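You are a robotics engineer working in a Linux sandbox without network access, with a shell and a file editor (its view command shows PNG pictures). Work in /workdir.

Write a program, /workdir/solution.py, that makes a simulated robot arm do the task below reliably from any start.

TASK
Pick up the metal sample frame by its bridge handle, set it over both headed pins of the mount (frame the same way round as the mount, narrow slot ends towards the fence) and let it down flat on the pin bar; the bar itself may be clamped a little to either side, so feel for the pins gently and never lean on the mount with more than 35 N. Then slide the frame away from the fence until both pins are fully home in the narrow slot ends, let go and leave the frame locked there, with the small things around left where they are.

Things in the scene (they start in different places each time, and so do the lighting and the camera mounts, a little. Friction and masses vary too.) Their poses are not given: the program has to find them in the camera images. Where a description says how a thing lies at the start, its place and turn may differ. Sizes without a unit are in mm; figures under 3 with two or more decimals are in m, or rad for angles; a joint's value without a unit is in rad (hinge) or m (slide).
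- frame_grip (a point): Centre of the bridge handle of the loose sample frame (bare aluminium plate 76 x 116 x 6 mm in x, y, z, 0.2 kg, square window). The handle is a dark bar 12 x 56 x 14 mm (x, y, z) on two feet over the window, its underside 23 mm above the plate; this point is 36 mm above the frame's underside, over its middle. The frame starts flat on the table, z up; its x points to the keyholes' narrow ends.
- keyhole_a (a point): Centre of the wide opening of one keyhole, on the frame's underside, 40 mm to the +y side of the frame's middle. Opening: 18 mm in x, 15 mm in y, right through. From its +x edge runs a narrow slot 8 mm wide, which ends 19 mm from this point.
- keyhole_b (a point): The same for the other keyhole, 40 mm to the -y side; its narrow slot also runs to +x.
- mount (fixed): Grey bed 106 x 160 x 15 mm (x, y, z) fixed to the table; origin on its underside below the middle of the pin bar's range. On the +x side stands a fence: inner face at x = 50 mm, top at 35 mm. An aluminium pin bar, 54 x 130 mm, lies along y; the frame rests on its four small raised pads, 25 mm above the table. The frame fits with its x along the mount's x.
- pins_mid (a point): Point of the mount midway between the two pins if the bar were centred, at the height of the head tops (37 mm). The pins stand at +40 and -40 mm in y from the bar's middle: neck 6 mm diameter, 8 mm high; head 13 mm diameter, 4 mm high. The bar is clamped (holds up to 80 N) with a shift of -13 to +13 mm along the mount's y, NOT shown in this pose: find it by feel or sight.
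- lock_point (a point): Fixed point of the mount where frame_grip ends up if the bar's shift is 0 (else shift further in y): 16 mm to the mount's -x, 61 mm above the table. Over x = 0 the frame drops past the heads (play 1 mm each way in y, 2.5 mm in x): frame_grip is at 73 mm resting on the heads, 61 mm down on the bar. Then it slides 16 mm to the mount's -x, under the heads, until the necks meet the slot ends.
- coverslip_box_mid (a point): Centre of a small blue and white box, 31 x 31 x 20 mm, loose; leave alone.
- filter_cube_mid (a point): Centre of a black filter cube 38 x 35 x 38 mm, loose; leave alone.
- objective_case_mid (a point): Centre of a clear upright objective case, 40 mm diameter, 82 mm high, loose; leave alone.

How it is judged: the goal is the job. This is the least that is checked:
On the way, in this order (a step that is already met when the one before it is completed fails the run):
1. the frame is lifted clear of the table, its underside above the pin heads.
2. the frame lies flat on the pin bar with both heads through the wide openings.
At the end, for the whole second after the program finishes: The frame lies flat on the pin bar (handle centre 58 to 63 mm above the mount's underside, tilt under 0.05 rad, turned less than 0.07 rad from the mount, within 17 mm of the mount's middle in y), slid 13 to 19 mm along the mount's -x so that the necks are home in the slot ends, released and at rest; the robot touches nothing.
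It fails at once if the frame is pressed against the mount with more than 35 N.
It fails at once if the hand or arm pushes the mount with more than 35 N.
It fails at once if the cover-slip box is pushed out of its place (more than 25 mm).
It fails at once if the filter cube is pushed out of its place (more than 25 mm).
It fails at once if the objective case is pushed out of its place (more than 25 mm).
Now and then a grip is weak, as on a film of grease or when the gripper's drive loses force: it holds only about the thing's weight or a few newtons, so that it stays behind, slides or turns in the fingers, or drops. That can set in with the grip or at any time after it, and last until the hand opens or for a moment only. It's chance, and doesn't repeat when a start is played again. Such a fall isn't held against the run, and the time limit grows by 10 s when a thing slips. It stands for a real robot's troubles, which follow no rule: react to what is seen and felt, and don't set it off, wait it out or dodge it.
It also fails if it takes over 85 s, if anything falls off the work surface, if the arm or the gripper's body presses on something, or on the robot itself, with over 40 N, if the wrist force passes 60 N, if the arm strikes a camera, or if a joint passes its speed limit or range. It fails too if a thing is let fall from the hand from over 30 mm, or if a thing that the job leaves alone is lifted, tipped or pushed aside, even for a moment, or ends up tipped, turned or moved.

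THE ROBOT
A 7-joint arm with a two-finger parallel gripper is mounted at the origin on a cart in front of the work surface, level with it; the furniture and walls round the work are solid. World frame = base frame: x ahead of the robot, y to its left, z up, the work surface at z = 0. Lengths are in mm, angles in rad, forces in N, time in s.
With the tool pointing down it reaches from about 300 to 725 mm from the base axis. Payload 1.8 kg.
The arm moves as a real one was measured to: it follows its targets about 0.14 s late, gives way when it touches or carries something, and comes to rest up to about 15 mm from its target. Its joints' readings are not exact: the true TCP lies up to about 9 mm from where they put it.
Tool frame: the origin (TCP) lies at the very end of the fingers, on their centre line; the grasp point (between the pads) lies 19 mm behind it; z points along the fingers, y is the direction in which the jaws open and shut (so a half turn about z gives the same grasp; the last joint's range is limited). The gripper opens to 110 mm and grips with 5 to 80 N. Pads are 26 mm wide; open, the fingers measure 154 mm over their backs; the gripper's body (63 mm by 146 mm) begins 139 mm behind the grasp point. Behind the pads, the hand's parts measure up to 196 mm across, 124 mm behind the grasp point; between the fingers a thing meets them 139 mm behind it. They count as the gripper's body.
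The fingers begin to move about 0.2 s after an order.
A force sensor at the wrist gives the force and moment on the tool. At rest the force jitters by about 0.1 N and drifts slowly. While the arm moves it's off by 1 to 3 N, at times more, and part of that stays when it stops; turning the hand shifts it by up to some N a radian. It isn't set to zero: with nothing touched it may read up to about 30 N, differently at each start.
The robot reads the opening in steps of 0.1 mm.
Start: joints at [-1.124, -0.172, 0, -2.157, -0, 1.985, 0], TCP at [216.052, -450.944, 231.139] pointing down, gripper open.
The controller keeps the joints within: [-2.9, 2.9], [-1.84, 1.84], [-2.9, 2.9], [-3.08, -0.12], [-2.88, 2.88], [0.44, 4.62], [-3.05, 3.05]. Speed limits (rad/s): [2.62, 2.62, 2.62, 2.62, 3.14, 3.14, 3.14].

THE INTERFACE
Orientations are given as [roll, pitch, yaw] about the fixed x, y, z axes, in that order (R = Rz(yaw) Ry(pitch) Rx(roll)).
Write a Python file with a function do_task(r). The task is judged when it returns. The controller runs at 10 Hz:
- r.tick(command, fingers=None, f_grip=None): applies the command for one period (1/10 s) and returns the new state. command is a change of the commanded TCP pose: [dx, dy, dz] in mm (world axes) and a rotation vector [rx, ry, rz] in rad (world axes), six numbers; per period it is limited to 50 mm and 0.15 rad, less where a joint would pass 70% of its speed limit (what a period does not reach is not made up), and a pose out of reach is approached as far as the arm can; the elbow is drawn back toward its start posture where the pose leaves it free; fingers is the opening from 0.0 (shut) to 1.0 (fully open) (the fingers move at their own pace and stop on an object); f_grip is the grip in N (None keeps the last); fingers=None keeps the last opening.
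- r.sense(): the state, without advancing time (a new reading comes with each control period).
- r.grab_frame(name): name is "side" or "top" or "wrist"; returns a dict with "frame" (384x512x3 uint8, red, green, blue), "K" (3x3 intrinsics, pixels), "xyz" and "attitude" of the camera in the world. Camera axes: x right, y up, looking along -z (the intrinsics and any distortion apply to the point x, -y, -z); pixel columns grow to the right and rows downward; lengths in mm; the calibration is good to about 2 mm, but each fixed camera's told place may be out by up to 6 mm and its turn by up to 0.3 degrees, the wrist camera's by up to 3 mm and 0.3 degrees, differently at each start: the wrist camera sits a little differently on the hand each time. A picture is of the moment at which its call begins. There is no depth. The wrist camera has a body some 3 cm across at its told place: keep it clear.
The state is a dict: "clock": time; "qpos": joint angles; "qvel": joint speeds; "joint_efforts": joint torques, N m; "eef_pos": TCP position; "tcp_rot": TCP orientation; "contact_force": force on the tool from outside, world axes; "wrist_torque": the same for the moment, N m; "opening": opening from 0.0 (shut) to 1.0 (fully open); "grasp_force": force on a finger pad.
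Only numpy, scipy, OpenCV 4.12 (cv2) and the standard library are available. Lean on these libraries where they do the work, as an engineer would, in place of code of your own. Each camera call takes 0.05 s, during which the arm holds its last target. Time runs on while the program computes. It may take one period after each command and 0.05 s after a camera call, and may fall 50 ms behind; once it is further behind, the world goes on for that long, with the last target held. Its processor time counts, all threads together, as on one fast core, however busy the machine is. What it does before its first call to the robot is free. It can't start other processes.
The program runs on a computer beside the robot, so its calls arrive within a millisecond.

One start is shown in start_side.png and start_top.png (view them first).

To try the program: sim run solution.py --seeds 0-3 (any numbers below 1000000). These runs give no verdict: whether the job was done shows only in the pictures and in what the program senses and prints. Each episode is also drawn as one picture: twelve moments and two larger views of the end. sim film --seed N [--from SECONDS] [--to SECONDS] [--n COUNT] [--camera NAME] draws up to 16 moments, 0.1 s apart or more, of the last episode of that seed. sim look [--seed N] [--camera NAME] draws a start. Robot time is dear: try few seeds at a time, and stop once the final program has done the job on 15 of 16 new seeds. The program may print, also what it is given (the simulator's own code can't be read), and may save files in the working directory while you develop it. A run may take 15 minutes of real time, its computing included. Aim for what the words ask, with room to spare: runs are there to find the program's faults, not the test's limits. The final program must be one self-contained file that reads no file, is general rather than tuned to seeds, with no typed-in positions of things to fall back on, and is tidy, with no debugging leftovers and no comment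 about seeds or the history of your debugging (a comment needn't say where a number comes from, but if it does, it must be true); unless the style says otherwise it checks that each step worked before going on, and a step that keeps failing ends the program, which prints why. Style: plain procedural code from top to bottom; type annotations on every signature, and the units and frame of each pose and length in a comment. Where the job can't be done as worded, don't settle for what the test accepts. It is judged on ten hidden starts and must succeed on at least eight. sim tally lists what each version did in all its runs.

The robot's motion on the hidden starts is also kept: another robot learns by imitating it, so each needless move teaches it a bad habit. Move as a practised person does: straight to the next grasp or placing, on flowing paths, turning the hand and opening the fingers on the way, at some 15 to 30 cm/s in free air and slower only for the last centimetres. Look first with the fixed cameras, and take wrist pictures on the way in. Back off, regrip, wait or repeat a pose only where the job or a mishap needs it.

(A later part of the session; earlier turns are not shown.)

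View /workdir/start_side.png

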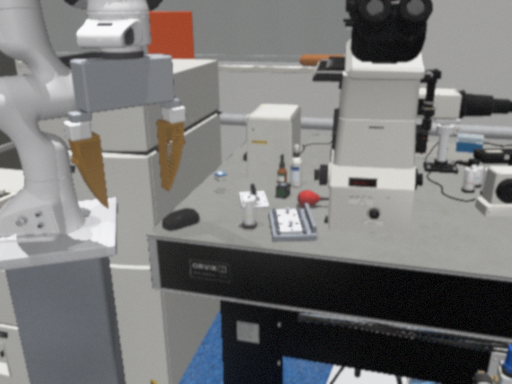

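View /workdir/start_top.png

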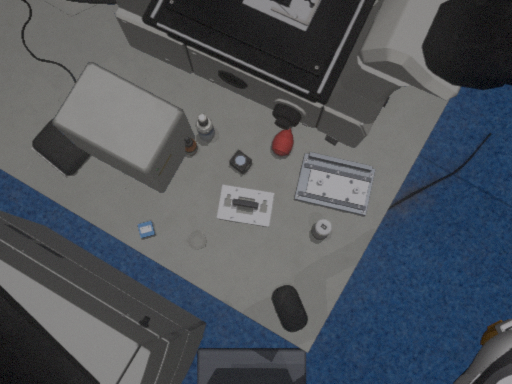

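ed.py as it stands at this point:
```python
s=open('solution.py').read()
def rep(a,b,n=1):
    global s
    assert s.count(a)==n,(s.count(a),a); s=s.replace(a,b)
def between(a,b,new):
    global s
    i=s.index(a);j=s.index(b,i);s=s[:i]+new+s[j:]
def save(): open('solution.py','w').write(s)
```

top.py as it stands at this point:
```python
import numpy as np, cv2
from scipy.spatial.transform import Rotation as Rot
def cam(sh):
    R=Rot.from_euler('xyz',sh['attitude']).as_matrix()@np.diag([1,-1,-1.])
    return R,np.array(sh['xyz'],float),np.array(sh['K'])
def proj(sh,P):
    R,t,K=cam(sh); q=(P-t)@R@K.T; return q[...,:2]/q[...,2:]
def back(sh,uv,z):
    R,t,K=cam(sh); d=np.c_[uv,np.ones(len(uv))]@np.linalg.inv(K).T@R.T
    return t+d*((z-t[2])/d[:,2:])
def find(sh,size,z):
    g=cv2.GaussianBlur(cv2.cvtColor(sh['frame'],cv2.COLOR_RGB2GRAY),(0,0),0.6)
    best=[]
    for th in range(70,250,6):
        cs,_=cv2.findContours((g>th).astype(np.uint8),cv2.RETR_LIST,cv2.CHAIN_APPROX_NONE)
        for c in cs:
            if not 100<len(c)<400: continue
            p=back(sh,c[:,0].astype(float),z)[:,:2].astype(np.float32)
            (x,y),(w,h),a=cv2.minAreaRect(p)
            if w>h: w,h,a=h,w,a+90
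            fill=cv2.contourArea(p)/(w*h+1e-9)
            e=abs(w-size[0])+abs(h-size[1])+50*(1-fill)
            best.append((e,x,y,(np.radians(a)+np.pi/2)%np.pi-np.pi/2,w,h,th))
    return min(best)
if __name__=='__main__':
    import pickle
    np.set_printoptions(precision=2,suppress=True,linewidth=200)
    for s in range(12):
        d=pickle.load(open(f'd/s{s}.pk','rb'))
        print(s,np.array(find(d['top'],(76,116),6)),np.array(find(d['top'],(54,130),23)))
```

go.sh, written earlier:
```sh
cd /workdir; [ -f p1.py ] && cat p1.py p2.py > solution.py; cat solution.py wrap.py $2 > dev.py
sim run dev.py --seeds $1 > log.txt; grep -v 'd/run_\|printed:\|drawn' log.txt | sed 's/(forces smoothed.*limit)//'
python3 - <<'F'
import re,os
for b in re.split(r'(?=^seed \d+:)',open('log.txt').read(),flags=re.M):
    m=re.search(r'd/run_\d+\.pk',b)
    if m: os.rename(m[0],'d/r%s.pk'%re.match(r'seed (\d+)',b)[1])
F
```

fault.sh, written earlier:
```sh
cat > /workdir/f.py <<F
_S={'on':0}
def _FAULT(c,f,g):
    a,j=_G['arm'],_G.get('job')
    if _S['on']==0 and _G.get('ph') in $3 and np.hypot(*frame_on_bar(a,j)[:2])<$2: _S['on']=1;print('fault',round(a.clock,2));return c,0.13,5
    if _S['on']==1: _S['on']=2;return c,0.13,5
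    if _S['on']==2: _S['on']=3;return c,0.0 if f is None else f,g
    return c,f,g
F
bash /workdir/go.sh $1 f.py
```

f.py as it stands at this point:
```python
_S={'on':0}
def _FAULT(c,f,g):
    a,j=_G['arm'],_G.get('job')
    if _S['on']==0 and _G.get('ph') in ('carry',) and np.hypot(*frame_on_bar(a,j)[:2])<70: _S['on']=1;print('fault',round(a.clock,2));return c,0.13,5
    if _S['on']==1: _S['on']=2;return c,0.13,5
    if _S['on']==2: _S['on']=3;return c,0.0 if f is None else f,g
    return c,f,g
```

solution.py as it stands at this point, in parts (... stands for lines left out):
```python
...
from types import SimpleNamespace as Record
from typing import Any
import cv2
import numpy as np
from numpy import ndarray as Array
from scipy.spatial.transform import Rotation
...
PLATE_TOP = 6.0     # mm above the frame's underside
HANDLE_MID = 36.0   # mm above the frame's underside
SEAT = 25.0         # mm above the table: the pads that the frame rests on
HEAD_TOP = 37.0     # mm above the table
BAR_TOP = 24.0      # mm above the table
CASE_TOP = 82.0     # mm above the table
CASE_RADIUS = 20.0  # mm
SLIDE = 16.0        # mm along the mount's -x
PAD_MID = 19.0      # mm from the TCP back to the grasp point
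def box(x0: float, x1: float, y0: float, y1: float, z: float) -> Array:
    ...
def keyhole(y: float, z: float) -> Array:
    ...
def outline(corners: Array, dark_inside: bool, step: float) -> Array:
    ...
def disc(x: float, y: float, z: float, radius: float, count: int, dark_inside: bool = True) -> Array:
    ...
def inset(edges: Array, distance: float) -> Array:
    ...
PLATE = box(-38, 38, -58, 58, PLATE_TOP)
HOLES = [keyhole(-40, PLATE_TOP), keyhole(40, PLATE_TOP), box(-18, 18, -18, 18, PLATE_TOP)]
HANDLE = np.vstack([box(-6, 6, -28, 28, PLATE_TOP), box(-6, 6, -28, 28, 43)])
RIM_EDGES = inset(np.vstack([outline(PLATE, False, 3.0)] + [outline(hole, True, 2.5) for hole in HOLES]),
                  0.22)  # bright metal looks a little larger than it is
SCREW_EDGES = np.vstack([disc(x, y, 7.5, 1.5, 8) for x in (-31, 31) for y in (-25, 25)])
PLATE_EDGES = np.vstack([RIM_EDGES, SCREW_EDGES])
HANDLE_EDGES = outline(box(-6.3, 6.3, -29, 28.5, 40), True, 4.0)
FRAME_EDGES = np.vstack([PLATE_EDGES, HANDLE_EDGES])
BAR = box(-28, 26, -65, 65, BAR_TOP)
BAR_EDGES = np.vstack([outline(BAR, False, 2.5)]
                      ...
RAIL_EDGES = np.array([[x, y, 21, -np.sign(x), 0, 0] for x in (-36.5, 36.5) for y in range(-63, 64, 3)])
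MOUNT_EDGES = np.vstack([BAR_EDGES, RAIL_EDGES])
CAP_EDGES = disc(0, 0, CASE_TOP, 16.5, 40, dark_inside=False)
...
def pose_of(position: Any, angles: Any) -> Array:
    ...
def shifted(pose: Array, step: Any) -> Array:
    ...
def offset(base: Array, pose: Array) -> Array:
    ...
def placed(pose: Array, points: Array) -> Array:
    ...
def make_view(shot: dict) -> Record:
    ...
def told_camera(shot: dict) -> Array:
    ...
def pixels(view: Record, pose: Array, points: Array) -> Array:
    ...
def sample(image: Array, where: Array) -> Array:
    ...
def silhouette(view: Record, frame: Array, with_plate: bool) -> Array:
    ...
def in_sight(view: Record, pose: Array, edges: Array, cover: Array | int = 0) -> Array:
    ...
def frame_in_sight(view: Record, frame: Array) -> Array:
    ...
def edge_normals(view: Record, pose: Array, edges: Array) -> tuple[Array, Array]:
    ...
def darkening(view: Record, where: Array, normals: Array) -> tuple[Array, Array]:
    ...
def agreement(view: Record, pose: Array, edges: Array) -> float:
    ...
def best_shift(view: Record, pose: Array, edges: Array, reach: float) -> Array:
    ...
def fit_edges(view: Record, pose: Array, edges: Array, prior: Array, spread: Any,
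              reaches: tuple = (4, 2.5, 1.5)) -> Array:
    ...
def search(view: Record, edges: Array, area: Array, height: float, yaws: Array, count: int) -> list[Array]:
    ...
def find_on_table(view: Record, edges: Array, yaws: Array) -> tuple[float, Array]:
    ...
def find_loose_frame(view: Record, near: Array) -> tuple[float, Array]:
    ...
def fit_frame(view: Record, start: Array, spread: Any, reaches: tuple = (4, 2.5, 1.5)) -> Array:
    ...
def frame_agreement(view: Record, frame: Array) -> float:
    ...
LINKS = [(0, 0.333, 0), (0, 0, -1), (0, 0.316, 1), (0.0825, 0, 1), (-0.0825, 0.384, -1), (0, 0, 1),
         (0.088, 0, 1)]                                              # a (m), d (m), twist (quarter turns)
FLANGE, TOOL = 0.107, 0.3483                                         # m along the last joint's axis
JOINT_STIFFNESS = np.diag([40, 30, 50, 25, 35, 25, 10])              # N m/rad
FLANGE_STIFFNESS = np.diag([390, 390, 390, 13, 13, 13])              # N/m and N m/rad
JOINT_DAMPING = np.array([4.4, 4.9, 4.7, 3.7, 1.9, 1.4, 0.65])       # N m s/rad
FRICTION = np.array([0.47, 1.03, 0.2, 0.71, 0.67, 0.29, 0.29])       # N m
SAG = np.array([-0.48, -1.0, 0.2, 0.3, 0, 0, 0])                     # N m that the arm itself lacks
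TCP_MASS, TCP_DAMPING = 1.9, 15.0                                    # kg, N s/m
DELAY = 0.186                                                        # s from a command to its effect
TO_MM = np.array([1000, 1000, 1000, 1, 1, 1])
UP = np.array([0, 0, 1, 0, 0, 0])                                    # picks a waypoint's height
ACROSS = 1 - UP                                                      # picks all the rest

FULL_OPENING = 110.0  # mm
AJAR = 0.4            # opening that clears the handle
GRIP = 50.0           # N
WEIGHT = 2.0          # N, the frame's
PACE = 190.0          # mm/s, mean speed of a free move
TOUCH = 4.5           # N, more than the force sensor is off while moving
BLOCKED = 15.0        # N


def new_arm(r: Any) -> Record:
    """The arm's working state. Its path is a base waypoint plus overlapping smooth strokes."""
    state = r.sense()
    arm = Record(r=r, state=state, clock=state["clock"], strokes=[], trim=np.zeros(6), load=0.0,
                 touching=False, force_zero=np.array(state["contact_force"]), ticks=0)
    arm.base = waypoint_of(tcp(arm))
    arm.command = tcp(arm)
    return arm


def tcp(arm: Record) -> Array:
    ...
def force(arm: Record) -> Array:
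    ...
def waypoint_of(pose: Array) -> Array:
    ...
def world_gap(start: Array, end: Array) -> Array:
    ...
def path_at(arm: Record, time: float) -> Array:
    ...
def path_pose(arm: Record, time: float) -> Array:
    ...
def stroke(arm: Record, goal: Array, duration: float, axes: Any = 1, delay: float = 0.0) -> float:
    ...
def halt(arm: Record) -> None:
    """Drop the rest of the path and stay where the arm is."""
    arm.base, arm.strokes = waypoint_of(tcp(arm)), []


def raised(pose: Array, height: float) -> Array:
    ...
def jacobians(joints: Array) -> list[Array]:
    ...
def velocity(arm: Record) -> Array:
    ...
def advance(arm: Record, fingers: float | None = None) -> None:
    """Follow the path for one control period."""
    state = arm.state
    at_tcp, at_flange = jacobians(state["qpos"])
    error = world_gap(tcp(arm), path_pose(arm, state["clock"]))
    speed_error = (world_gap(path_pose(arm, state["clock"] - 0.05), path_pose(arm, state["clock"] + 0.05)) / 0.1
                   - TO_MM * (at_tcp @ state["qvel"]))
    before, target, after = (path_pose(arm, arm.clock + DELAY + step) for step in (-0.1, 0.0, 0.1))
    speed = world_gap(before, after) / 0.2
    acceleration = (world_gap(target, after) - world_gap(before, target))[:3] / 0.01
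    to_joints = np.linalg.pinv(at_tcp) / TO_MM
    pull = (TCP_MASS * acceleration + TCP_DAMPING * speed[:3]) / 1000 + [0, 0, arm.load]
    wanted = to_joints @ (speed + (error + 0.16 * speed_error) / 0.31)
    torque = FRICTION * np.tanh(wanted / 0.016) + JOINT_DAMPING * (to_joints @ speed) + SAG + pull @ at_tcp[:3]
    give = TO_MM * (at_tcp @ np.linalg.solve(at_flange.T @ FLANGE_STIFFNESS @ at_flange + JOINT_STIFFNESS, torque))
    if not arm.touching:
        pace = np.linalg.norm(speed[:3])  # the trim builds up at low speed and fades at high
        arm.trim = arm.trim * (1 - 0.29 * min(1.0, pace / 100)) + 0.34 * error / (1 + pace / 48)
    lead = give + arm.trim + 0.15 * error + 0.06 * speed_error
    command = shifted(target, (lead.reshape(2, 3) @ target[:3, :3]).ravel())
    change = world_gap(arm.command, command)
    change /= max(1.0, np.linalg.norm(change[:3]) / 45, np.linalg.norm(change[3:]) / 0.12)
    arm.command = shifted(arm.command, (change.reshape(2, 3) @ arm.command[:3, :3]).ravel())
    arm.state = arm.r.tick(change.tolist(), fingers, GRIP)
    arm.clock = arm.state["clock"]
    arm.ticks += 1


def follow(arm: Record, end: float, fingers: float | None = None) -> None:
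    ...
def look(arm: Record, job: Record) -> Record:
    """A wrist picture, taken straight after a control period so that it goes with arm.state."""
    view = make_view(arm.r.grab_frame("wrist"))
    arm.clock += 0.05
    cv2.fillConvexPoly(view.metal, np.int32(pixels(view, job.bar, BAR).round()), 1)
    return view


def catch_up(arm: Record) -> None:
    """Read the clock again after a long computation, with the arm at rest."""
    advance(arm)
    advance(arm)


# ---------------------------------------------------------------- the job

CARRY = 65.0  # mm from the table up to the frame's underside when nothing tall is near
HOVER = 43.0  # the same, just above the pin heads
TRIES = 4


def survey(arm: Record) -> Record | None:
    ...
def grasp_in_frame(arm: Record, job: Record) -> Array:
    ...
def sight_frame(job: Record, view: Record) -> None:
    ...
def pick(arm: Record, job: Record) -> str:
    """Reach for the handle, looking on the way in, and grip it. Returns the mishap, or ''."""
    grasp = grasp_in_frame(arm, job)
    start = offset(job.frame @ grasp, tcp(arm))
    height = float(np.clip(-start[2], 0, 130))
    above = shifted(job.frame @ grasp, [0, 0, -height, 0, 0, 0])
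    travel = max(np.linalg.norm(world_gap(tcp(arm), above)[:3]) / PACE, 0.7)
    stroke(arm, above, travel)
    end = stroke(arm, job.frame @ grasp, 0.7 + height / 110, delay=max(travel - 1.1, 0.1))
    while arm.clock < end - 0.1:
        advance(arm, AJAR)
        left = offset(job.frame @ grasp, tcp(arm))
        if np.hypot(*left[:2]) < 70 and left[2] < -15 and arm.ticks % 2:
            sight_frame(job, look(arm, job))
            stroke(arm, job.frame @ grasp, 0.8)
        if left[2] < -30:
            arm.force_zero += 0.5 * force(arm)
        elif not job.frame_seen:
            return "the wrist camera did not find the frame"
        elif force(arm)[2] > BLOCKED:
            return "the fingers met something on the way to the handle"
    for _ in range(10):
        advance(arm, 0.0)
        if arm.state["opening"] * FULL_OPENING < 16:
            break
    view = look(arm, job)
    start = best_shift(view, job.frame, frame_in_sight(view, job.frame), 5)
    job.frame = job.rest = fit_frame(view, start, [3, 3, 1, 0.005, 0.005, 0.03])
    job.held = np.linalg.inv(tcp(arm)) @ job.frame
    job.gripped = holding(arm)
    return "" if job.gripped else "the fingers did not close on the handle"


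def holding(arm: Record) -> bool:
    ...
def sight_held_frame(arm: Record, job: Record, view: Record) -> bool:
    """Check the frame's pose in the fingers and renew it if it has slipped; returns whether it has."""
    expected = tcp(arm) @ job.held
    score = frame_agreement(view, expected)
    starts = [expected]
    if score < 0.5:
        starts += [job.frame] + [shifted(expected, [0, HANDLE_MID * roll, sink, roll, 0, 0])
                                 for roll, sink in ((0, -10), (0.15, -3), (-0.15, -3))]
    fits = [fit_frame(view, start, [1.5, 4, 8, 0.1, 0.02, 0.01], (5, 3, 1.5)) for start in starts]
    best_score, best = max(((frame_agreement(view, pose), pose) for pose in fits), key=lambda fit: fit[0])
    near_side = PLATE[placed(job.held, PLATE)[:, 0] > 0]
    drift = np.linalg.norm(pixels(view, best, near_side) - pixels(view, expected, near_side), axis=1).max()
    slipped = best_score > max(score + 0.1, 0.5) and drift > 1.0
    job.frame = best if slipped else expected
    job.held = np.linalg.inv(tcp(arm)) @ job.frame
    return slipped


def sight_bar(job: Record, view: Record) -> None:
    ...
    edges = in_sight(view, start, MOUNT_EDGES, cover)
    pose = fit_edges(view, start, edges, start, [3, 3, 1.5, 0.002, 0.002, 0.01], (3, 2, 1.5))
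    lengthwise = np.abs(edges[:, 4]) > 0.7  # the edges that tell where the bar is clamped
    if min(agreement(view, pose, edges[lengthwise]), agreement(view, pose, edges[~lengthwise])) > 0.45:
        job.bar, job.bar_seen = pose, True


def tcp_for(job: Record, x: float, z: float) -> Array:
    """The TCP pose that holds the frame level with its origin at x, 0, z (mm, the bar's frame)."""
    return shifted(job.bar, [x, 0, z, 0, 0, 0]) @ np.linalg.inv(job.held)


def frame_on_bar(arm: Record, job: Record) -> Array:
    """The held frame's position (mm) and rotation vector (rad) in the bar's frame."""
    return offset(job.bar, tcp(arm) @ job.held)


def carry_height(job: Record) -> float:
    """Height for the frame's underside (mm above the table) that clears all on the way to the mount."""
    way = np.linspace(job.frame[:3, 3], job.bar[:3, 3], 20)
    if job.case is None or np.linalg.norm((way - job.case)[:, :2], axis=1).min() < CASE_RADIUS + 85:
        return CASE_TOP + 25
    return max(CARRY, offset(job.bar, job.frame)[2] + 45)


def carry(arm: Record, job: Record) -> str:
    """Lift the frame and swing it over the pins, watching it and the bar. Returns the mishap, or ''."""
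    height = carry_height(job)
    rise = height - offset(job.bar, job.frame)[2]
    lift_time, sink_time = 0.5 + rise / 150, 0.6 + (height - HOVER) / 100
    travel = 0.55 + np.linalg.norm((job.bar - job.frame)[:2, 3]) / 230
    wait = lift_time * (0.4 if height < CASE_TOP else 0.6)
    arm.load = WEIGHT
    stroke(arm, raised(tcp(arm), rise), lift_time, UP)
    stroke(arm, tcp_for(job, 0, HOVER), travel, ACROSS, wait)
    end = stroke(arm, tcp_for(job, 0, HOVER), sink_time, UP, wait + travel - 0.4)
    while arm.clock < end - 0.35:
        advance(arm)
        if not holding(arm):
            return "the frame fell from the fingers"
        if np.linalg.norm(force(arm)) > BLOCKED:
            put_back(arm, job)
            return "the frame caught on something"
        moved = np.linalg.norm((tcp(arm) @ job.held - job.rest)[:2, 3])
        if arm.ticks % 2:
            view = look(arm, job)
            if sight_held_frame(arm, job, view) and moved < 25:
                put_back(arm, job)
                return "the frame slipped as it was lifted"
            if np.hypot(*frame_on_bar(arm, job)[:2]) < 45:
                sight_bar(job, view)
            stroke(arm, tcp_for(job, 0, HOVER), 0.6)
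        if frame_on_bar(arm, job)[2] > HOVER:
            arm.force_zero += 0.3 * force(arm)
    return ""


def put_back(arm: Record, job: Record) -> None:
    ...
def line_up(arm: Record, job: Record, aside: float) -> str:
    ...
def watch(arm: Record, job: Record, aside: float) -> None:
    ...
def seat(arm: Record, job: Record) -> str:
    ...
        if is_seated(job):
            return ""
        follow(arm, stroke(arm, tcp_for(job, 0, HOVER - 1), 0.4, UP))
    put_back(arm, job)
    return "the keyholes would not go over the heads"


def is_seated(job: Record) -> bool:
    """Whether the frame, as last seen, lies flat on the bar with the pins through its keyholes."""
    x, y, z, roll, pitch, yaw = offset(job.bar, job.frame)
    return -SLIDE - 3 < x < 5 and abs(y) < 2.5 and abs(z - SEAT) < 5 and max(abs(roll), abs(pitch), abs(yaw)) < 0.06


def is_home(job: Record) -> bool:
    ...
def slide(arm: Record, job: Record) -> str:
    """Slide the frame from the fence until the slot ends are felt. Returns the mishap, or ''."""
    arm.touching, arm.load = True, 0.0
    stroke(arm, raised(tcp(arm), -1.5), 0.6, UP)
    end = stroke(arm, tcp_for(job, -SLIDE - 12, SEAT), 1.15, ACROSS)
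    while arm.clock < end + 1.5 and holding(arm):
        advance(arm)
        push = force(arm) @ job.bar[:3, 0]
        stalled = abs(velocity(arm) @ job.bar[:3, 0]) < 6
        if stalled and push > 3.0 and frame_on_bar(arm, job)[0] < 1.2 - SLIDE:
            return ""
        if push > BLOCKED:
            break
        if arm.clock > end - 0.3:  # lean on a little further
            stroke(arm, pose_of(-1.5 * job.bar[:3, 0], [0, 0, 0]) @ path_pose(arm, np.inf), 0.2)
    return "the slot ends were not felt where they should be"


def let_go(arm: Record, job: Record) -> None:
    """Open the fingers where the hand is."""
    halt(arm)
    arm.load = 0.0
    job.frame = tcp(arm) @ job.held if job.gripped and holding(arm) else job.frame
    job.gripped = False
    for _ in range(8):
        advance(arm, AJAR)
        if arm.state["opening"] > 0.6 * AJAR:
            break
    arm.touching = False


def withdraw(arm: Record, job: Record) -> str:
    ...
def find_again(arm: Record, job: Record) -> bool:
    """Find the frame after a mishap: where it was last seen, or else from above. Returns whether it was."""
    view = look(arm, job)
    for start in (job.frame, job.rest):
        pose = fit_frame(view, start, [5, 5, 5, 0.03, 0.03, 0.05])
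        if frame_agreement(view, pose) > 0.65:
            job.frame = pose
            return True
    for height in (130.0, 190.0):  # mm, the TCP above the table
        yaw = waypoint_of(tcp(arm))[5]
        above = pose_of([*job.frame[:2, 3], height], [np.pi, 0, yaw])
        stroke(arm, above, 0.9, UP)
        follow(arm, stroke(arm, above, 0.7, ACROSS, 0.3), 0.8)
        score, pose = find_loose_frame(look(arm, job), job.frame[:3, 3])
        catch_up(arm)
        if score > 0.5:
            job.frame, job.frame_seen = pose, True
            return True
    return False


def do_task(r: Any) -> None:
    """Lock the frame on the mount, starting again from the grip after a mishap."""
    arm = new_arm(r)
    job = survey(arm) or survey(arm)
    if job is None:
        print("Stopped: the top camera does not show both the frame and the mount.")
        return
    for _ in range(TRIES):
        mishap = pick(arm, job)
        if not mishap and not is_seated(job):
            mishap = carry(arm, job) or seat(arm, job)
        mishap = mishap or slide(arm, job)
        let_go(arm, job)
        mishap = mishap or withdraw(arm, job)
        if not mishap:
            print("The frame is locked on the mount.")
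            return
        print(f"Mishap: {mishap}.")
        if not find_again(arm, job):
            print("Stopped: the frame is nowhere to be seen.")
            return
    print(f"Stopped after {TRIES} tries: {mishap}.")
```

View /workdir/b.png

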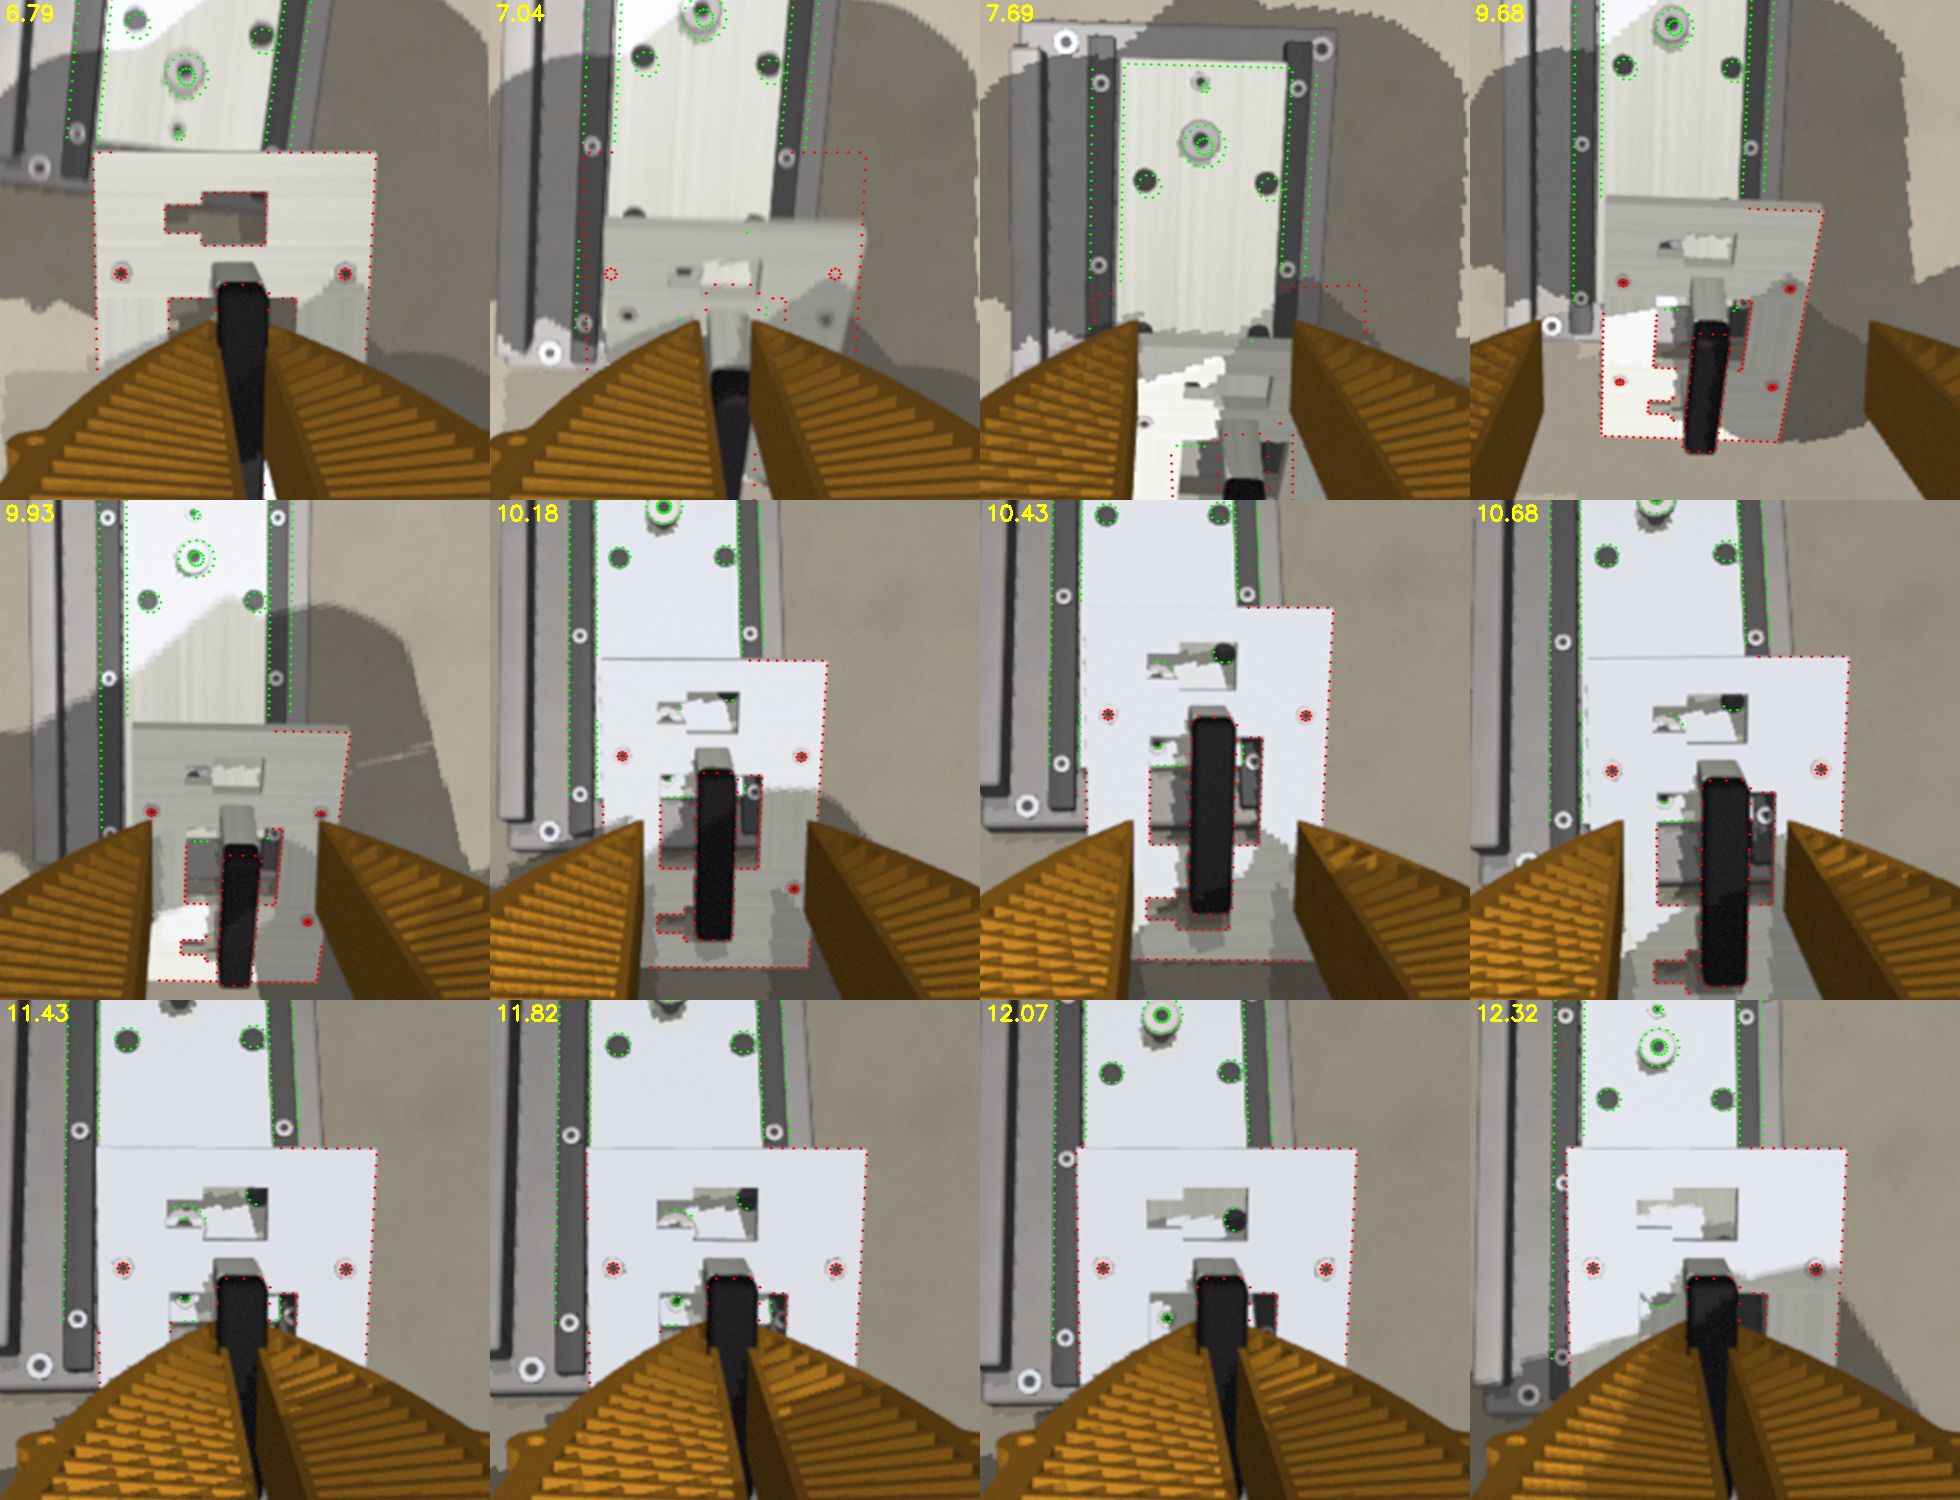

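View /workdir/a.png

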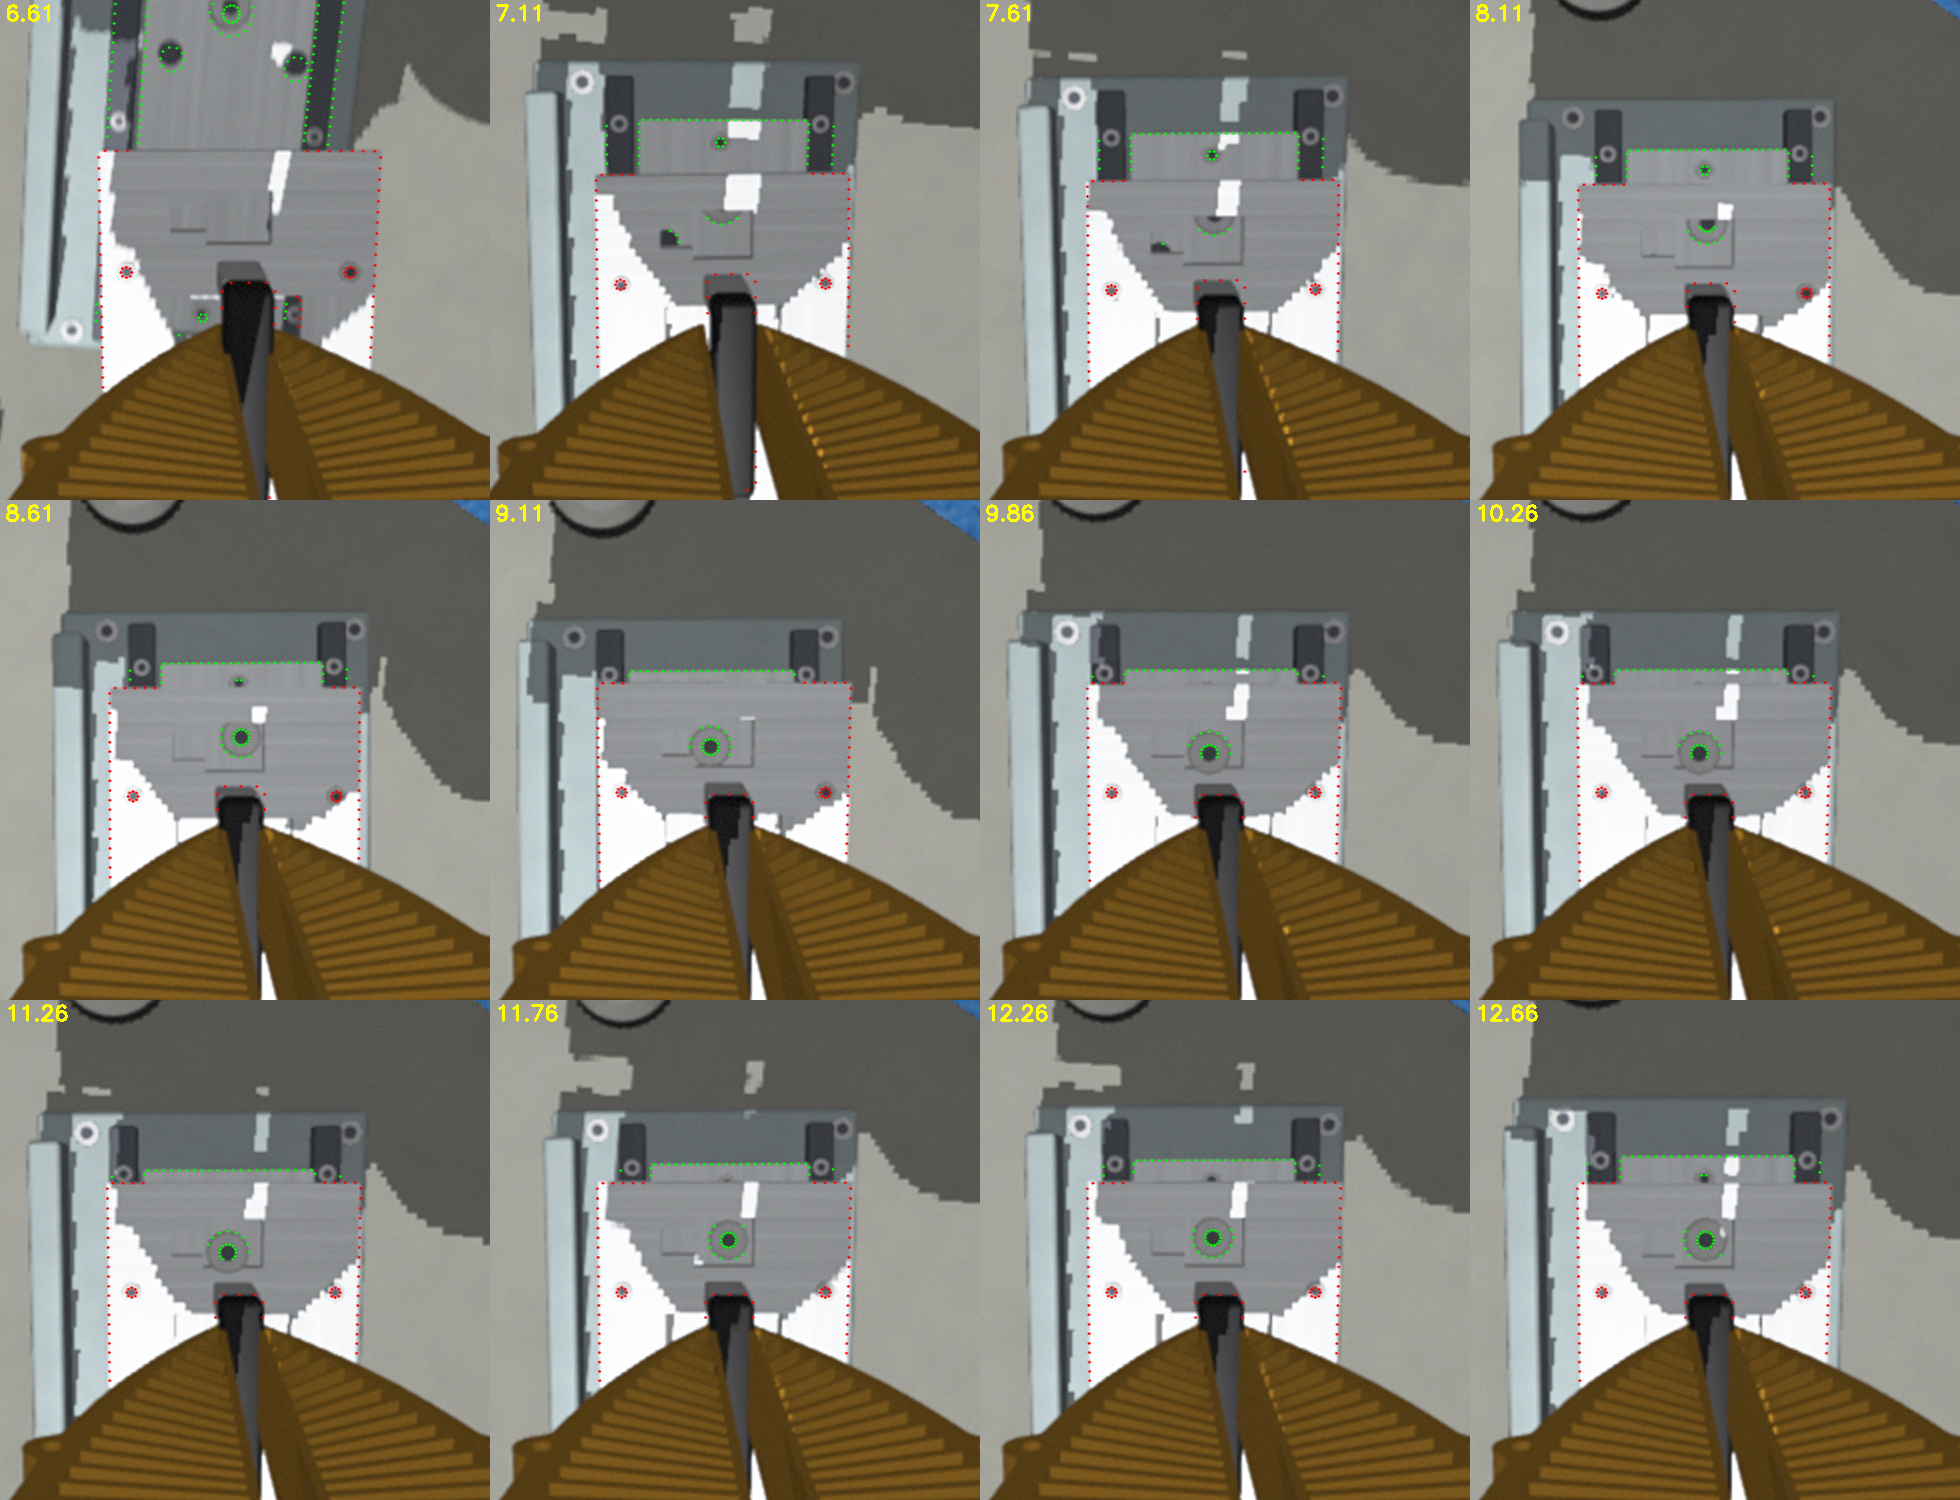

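```bash
cd /workdir; python3 - <<'E'
from ed import *
rep('''    """Drop the rest of the path and stay where the arm is."""
    arm.base, arm.strokes = waypoint_of(tcp(arm)), []
''','''    """Drop the rest of the path and stop where the arm can."""
    arm.base, arm.strokes = waypoint_of(tcp(arm)) + np.r_[0.06 * velocity(arm), 0, 0, 0], []
''')
rep("touching=False, force_zero","unconfined=np.eye(6), force_zero")
between("    if not arm.touching:","    lead = give",'''    pace = np.linalg.norm(speed[:3])
    # The trim builds up at low speed and fades at high, in the directions that nothing holds.
    arm.trim += arm.unconfined @ (0.34 * error / (1 + pace / 48) - 0.29 * min(1.0, pace / 100) * arm.trim)
''')
rep("    arm.touching = False\n","    arm.unconfined = np.eye(6)\n")
rep('''    arm.touching, arm.load = True, 0.0
    stroke(arm, raised(tcp(arm), -1.5), 0.6, UP)
''','''    along_bar = np.r_[job.bar[:3, 1], 0, 0, 0]
    arm.unconfined, arm.load = np.outer(along_bar, along_bar), 0.0
    stroke(arm, raised(tcp(arm), -1.5), 0.6, UP)
    end = stroke(arm, tcp_for(job, frame_on_bar(arm, job)[0], SEAT), 0.5, ACROSS)
    while abs(frame_on_bar(arm, job)[1]) > 2.0 and arm.clock < end + 1.5:  # necks in line with the slots first
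        advance(arm)
''')
rep("abs(y) < 2.5","abs(y) < 5")
rep("-SLIDE - 3 < x < 5","-SLIDE - 3 < x < 7")
between("    travel = max(np.linalg.norm(world_gap(tcp(arm), above)","    while arm.clock < end - 0.1",'''    gap = world_gap(tcp(arm), above)
    travel = max(np.linalg.norm(gap[:3]) / PACE, 0.4 + np.linalg.norm(gap[3:]) / TURN_RATE)
    stroke(arm, above, travel)
    end = stroke(arm, job.frame @ grasp, 0.6 + height / 110, delay=max(travel - 0.35 - height / 200, 0.0))
''')
rep("TOUCH = 4.5 ","TURN_RATE = 0.6       # rad/s, mean rate of a free turn\nTOUCH = 4.5 ")
rep("BLOCKED = 15.0        # N","BLOCKED = 12.0        # N, a force at which any move is given up")
rep("((0, -10), (0.15, -3), (-0.15, -3))]","((0, -10), (0.15, -3), (-0.15, -3), (0.3, -6), (-0.3, -6))]")
between("def carry_height","def is_seated",'''def mishap_in_hand(arm: Record, job: Record) -> str:
    """What the fingers and the wrist say has gone wrong while the frame should hang free, or ''."""
    if not holding(arm):
        return "the frame fell from the fingers"
    if np.linalg.norm(force(arm)) > BLOCKED:
        return "the frame caught on something"
    underside = placed(np.linalg.inv(job.bar) @ tcp(arm) @ job.held, PLATE - [0, 0, PLATE_TOP])
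    if underside[:, 2].min() > HEAD_TOP + 4 and np.linalg.norm(force(arm)) < TOUCH:
        arm.force_zero += 0.3 * force(arm)
    return ""


def carry_height(job: Record) -> float:
    """Height for the frame's underside (mm above the table) that clears all on the way to the mount."""
    if job.case is None:
        return CASE_TOP + 25
    for share in np.linspace(0.1, 1.0, 19):
        passing = shifted(job.frame, share * offset(job.frame, job.bar))
        beyond_rim = np.abs(placed(np.linalg.inv(passing), job.case)[:2]) - PLATE[2, :2]
        if np.linalg.norm(beyond_rim.clip(0)) < CASE_RADIUS + 15:
            return CASE_TOP + 25
    return max(CARRY, offset(job.bar, job.frame)[2] + 45)


def carry(arm: Record, job: Record) -> str:
    """Lift the frame and swing it over the pins, watching it and the bar. Returns the mishap, or ''."""
    height = carry_height(job)
    gap = offset(job.bar, job.frame)
    lift_time, sink_time = 0.5 + (height - gap[2]) / 150, 0.6 + (height - HOVER) / 100
    travel = 0.55 + max(np.hypot(*gap[:2]) / 230, np.linalg.norm(gap[3:]) / TURN_RATE)
    wait = lift_time * (0.4 if height < CASE_TOP else 0.6)
    arm.load = WEIGHT
    stroke(arm, raised(tcp(arm), height - gap[2]), lift_time, UP)
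    stroke(arm, tcp_for(job, 0, 0, HOVER), travel, ACROSS, wait)
    end = stroke(arm, tcp_for(job, 0, 0, HOVER), sink_time, UP, wait + travel - 0.4)
    while arm.clock < end - 0.35:
        advance(arm)
        if mishap := mishap_in_hand(arm, job):
            return mishap
        if arm.ticks % 2:
            view = look(arm, job)
            if sight_held_frame(arm, job, view) and np.hypot(*offset(job.rest, job.frame)[:2]) < 15:
                return "the frame slipped as it was lifted"
            if np.hypot(*frame_on_bar(arm, job)[:2]) < 45:
                sight_bar(job, view)
            stroke(arm, tcp_for(job, 0, 0, HOVER), 0.6)
    return ""


def steer(arm: Record, job: Record, aside: float, height: float | None) -> None:
    """One control period over the pins, steering by sight to aside mm along the bar's y.

    The frame's underside is also steered to height (mm above the table), unless that is None.
    """
    advance(arm)
    if arm.ticks % 2:
        view = look(arm, job)
        sight_held_frame(arm, job, view)
        sight_bar(job, view)
        stroke(arm, tcp_for(job, 0, aside, height or SEAT), 0.6, 1 if height else ACROSS)


def line_up(arm: Record, job: Record, aside: float) -> str:
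    """Bring the keyholes over the heads, aside mm along the bar's y. Returns the mishap, or ''."""
    deadline = arm.clock + 3.0
    while arm.clock < deadline:
        if mishap := mishap_in_hand(arm, job):
            return mishap
        x, y, _, roll, pitch, yaw = frame_on_bar(arm, job) - [0, aside, 0, 0, 0, 0]
        y_soon = y + 0.1 * velocity(arm) @ job.bar[:3, 1]
        if job.bar_seen and np.all(np.abs([x, y, y_soon, roll, pitch, yaw]) < [2.0, 1.2, 1.2, 0.03, 0.03, 0.015]):
            return ""
        steer(arm, job, aside, HOVER)
    return "the keyholes would not line up with the pins" if job.bar_seen else "the wrist camera did not find the pins"


def seat(arm: Record, job: Record) -> str:
    """Let the frame down over the heads until it is felt on the bar. Returns the mishap, or ''.

    Each time it lands on the heads instead, it is lifted off and tried again, then to either side.
    """
    for aside in (0.0, 0.0, 1.0, -1.0):  # mm along the bar's y
        if mishap := line_up(arm, job, aside):
            return mishap
        end = stroke(arm, tcp_for(job, 0, aside, SEAT - 7), 1.3, UP)
        while arm.clock < end + 0.3 and force(arm)[2] < TOUCH:
            if mishap := mishap_in_hand(arm, job):
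                return mishap
            steer(arm, job, aside, None)
        halt(arm)
        sight_held_frame(arm, job, look(arm, job))
        if is_seated(job):
            return ""
        end = stroke(arm, tcp_for(job, 0, aside, HOVER), 0.5, UP)
        while arm.clock < end and force(arm)[2] > -BLOCKED:
            advance(arm)
    return "the keyholes would not go over the heads"


def set_down(arm: Record, job: Record) -> None:
    """Lower the frame where it is until something bears it."""
    halt(arm)
    drop = max(frame_on_bar(arm, job)[2], 0.0)
    end = stroke(arm, raised(tcp(arm), -drop), 0.3 + drop / 35, UP)
    while arm.clock < end and force(arm)[2] < TOUCH and holding(arm):
        advance(arm)


''')
between("def tcp_for","\n\ndef frame_on_bar",'''def tcp_for(job: Record, x: float, y: float, z: float) -> Array:
    """The TCP pose that holds the frame level with its origin at x, y, z (mm, the bar's frame)."""
    return shifted(job.bar, [x, y, z, 0, 0, 0]) @ np.linalg.inv(job.held)
''')
rep("tcp_for(job, frame_on_bar(arm, job)[0], SEAT)","tcp_for(job, frame_on_bar(arm, job)[0], 0, SEAT)")
rep("tcp_for(job, -SLIDE - 12, SEAT)","tcp_for(job, -SLIDE - 12, 0, SEAT)")
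rep('''            mishap = carry(arm, job) or seat(arm, job)
''','''            mishap = carry(arm, job) or seat(arm, job)
            if mishap:
                set_down(arm, job)
''')
rep('''        score, pose = find_loose_frame(look(arm, job), job.frame[:3, 3])
        catch_up(arm)
        if score > 0.5:
            job.frame, job.frame_seen = pose, True
            return True
''','''        view = look(arm, job)
        score, pose = find_loose_frame(view, job.frame[:3, 3])
        if score > 0.5:
            job.frame, job.frame_seen = pose, True
            sight_bar(job, view)
        advance(arm)  # brings the clock up to date after the search
        if score > 0.5:
            return True
''')
between("def catch_up","# ---------------------------------------------------------------- the job","")
rep("TRIES = 4","TRIES = 5")
save()
E
sed -i 's/put_back/set_down/' wrap.py
python3 - <<'E'
from top import *;import pickle
np.set_printoptions(precision=0,suppress=True)
sh=pickle.load(open('d/s0.pk','rb'))['top']
print(back(sh,np.array([[175.6,197.5],[199,150]]),0))
for z in(120,150,180,210):print(z,back(sh,np.array([[160,174],[194,119.]]),z))
E
bash fault.sh 2 70 "('carry',)"; bash fault.sh 1 20 "('carry',)";  bash fault.sh 3 20 "('seat',)"; bash fault.sh 9 100 "('carry',)"; bash go.sh 25; bash go.sh 51
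```

```text
[[570. 191.   0.]
 [678. 141.   0.]]
120 [[599. 208. 120.]
 [714. 141. 120.]]
150 [[593. 203. 150.]
 [706. 138. 150.]]
180 [[587. 199. 180.]
 [697. 135. 180.]]
210 [[581. 194. 210.]
 [688. 132. 210.]]
seed 2: ran (33.08 s, 0.48 s of it while the program computed)
  peaks : {'wrist_N': 13.1, 'joint_speed': 0.35}
    fault 6.66
    Mishap: the frame caught on something.
    Mishap: the slot ends were not felt where they should be.
    Mishap: the slot ends were not felt where they should be.
    Mishap: the slot ends were not felt where they should be.
    Mishap: the slot ends were not felt where they should be.
    Stopped after 5 tries: the slot ends were not felt where they should be.
    survey@0.4 pick@5.1 carry@7.2[the frame caught on something] set_down@7.2 let_go@7.5 find_again@9.1 pick@10.9 carry@17.7 line_up@17.7 seat@18.7 slide@20.5[the slot ends were not felt where they should be] let_go@20.8 find_again@20.9 pick@22.1 slide@24.1[the slot ends were not felt where they should be] let_go@24.4 find_again@24.5 pick@25.7 slide@27.8[the slot ends were not felt where they should be] let_go@28.1 find_again@28.2 pick@29.4 slide@31.4[the slot ends were not felt where they should be] let_go@31.7 find_again@31.8
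    final [-5.627, -0.406, 26.047, -0.018, -0.028, 0.004]
1 run
seed 1: ran (13.94 s, 0.39 s of it while the program computed)
  peaks : {'wrist_N': 15.08, 'joint_speed': 0.37}
    fault 5.84
    Mishap: the frame caught on something.
    The frame is locked on the mount.
    survey@0.3 pick@4.1 carry@6.2 line_up@6.3[the frame caught on something] seat@6.3[the frame caught on something] set_down@6.3 let_go@6.7 find_again@8.3 pick@10.3 slide@11.4 let_go@11.7 withdraw@12.6
    final [-16.099, 0.147, 26.29, 0.002, -0.012, 0.002]
1 run
seed 3: ran (11.23 s, 0.18 s of it while the program computed)
  peaks : {'wrist_N': 7.37, 'joint_speed': 0.31}
    fault 6.93
    The frame is locked on the mount.
    survey@0.3 pick@4.3 carry@6.4 line_up@6.9 seat@7.6 slide@8.7 let_go@9.0 withdraw@9.9
    final [-16.173, -0.065, 25.704, 0.006, -0.014, -0.001]
1 run
seed 9: stopped at 10.40 s: the force at the wrist passed 60 N (10.4 s, 0.42 s of it while the program computed)
  peaks : {'wrist_N': 60.66, 'joint_speed': 0.63}
    fault 5.48
    Mishap: the frame fell from the fingers.
    survey@0.3 pick@4.4 carry@6.1[the frame fell from the fingers] set_down@6.1 let_go@6.5 find_again@8.1 pick@10.4
    final [-47.032, 0.661, 16.823, -0.004, -0.461, 0.005]
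1 run
seed 25: ran (11.99 s, 0.24 s of it while the program computed)
  peaks : {'wrist_N': 9.18, 'joint_speed': 0.33}
    The frame is locked on the mount.
    survey@0.4 pick@4.1 carry@6.8 line_up@7.1 seat@8.3 slide@9.4 let_go@9.7 withdraw@10.7
    final [-16.268, -0.976, 26.055, -0.001, -0.014, -0.002]
1 run
seed 51: stopped at 4.93 s: the arm or the gripper's body pressed on something with over 40 N (gripper body/arm wrist3 on camera_supply_c0) (4.93 s, 0.24 s of it while the program computed)
  peaks : {'wrist_N': 56.86, 'joint_speed': 0.24}
    survey@0.4
    final [33.21, 261.717, -0.627, 0.006, -0.011, 0.354]
1 run
```

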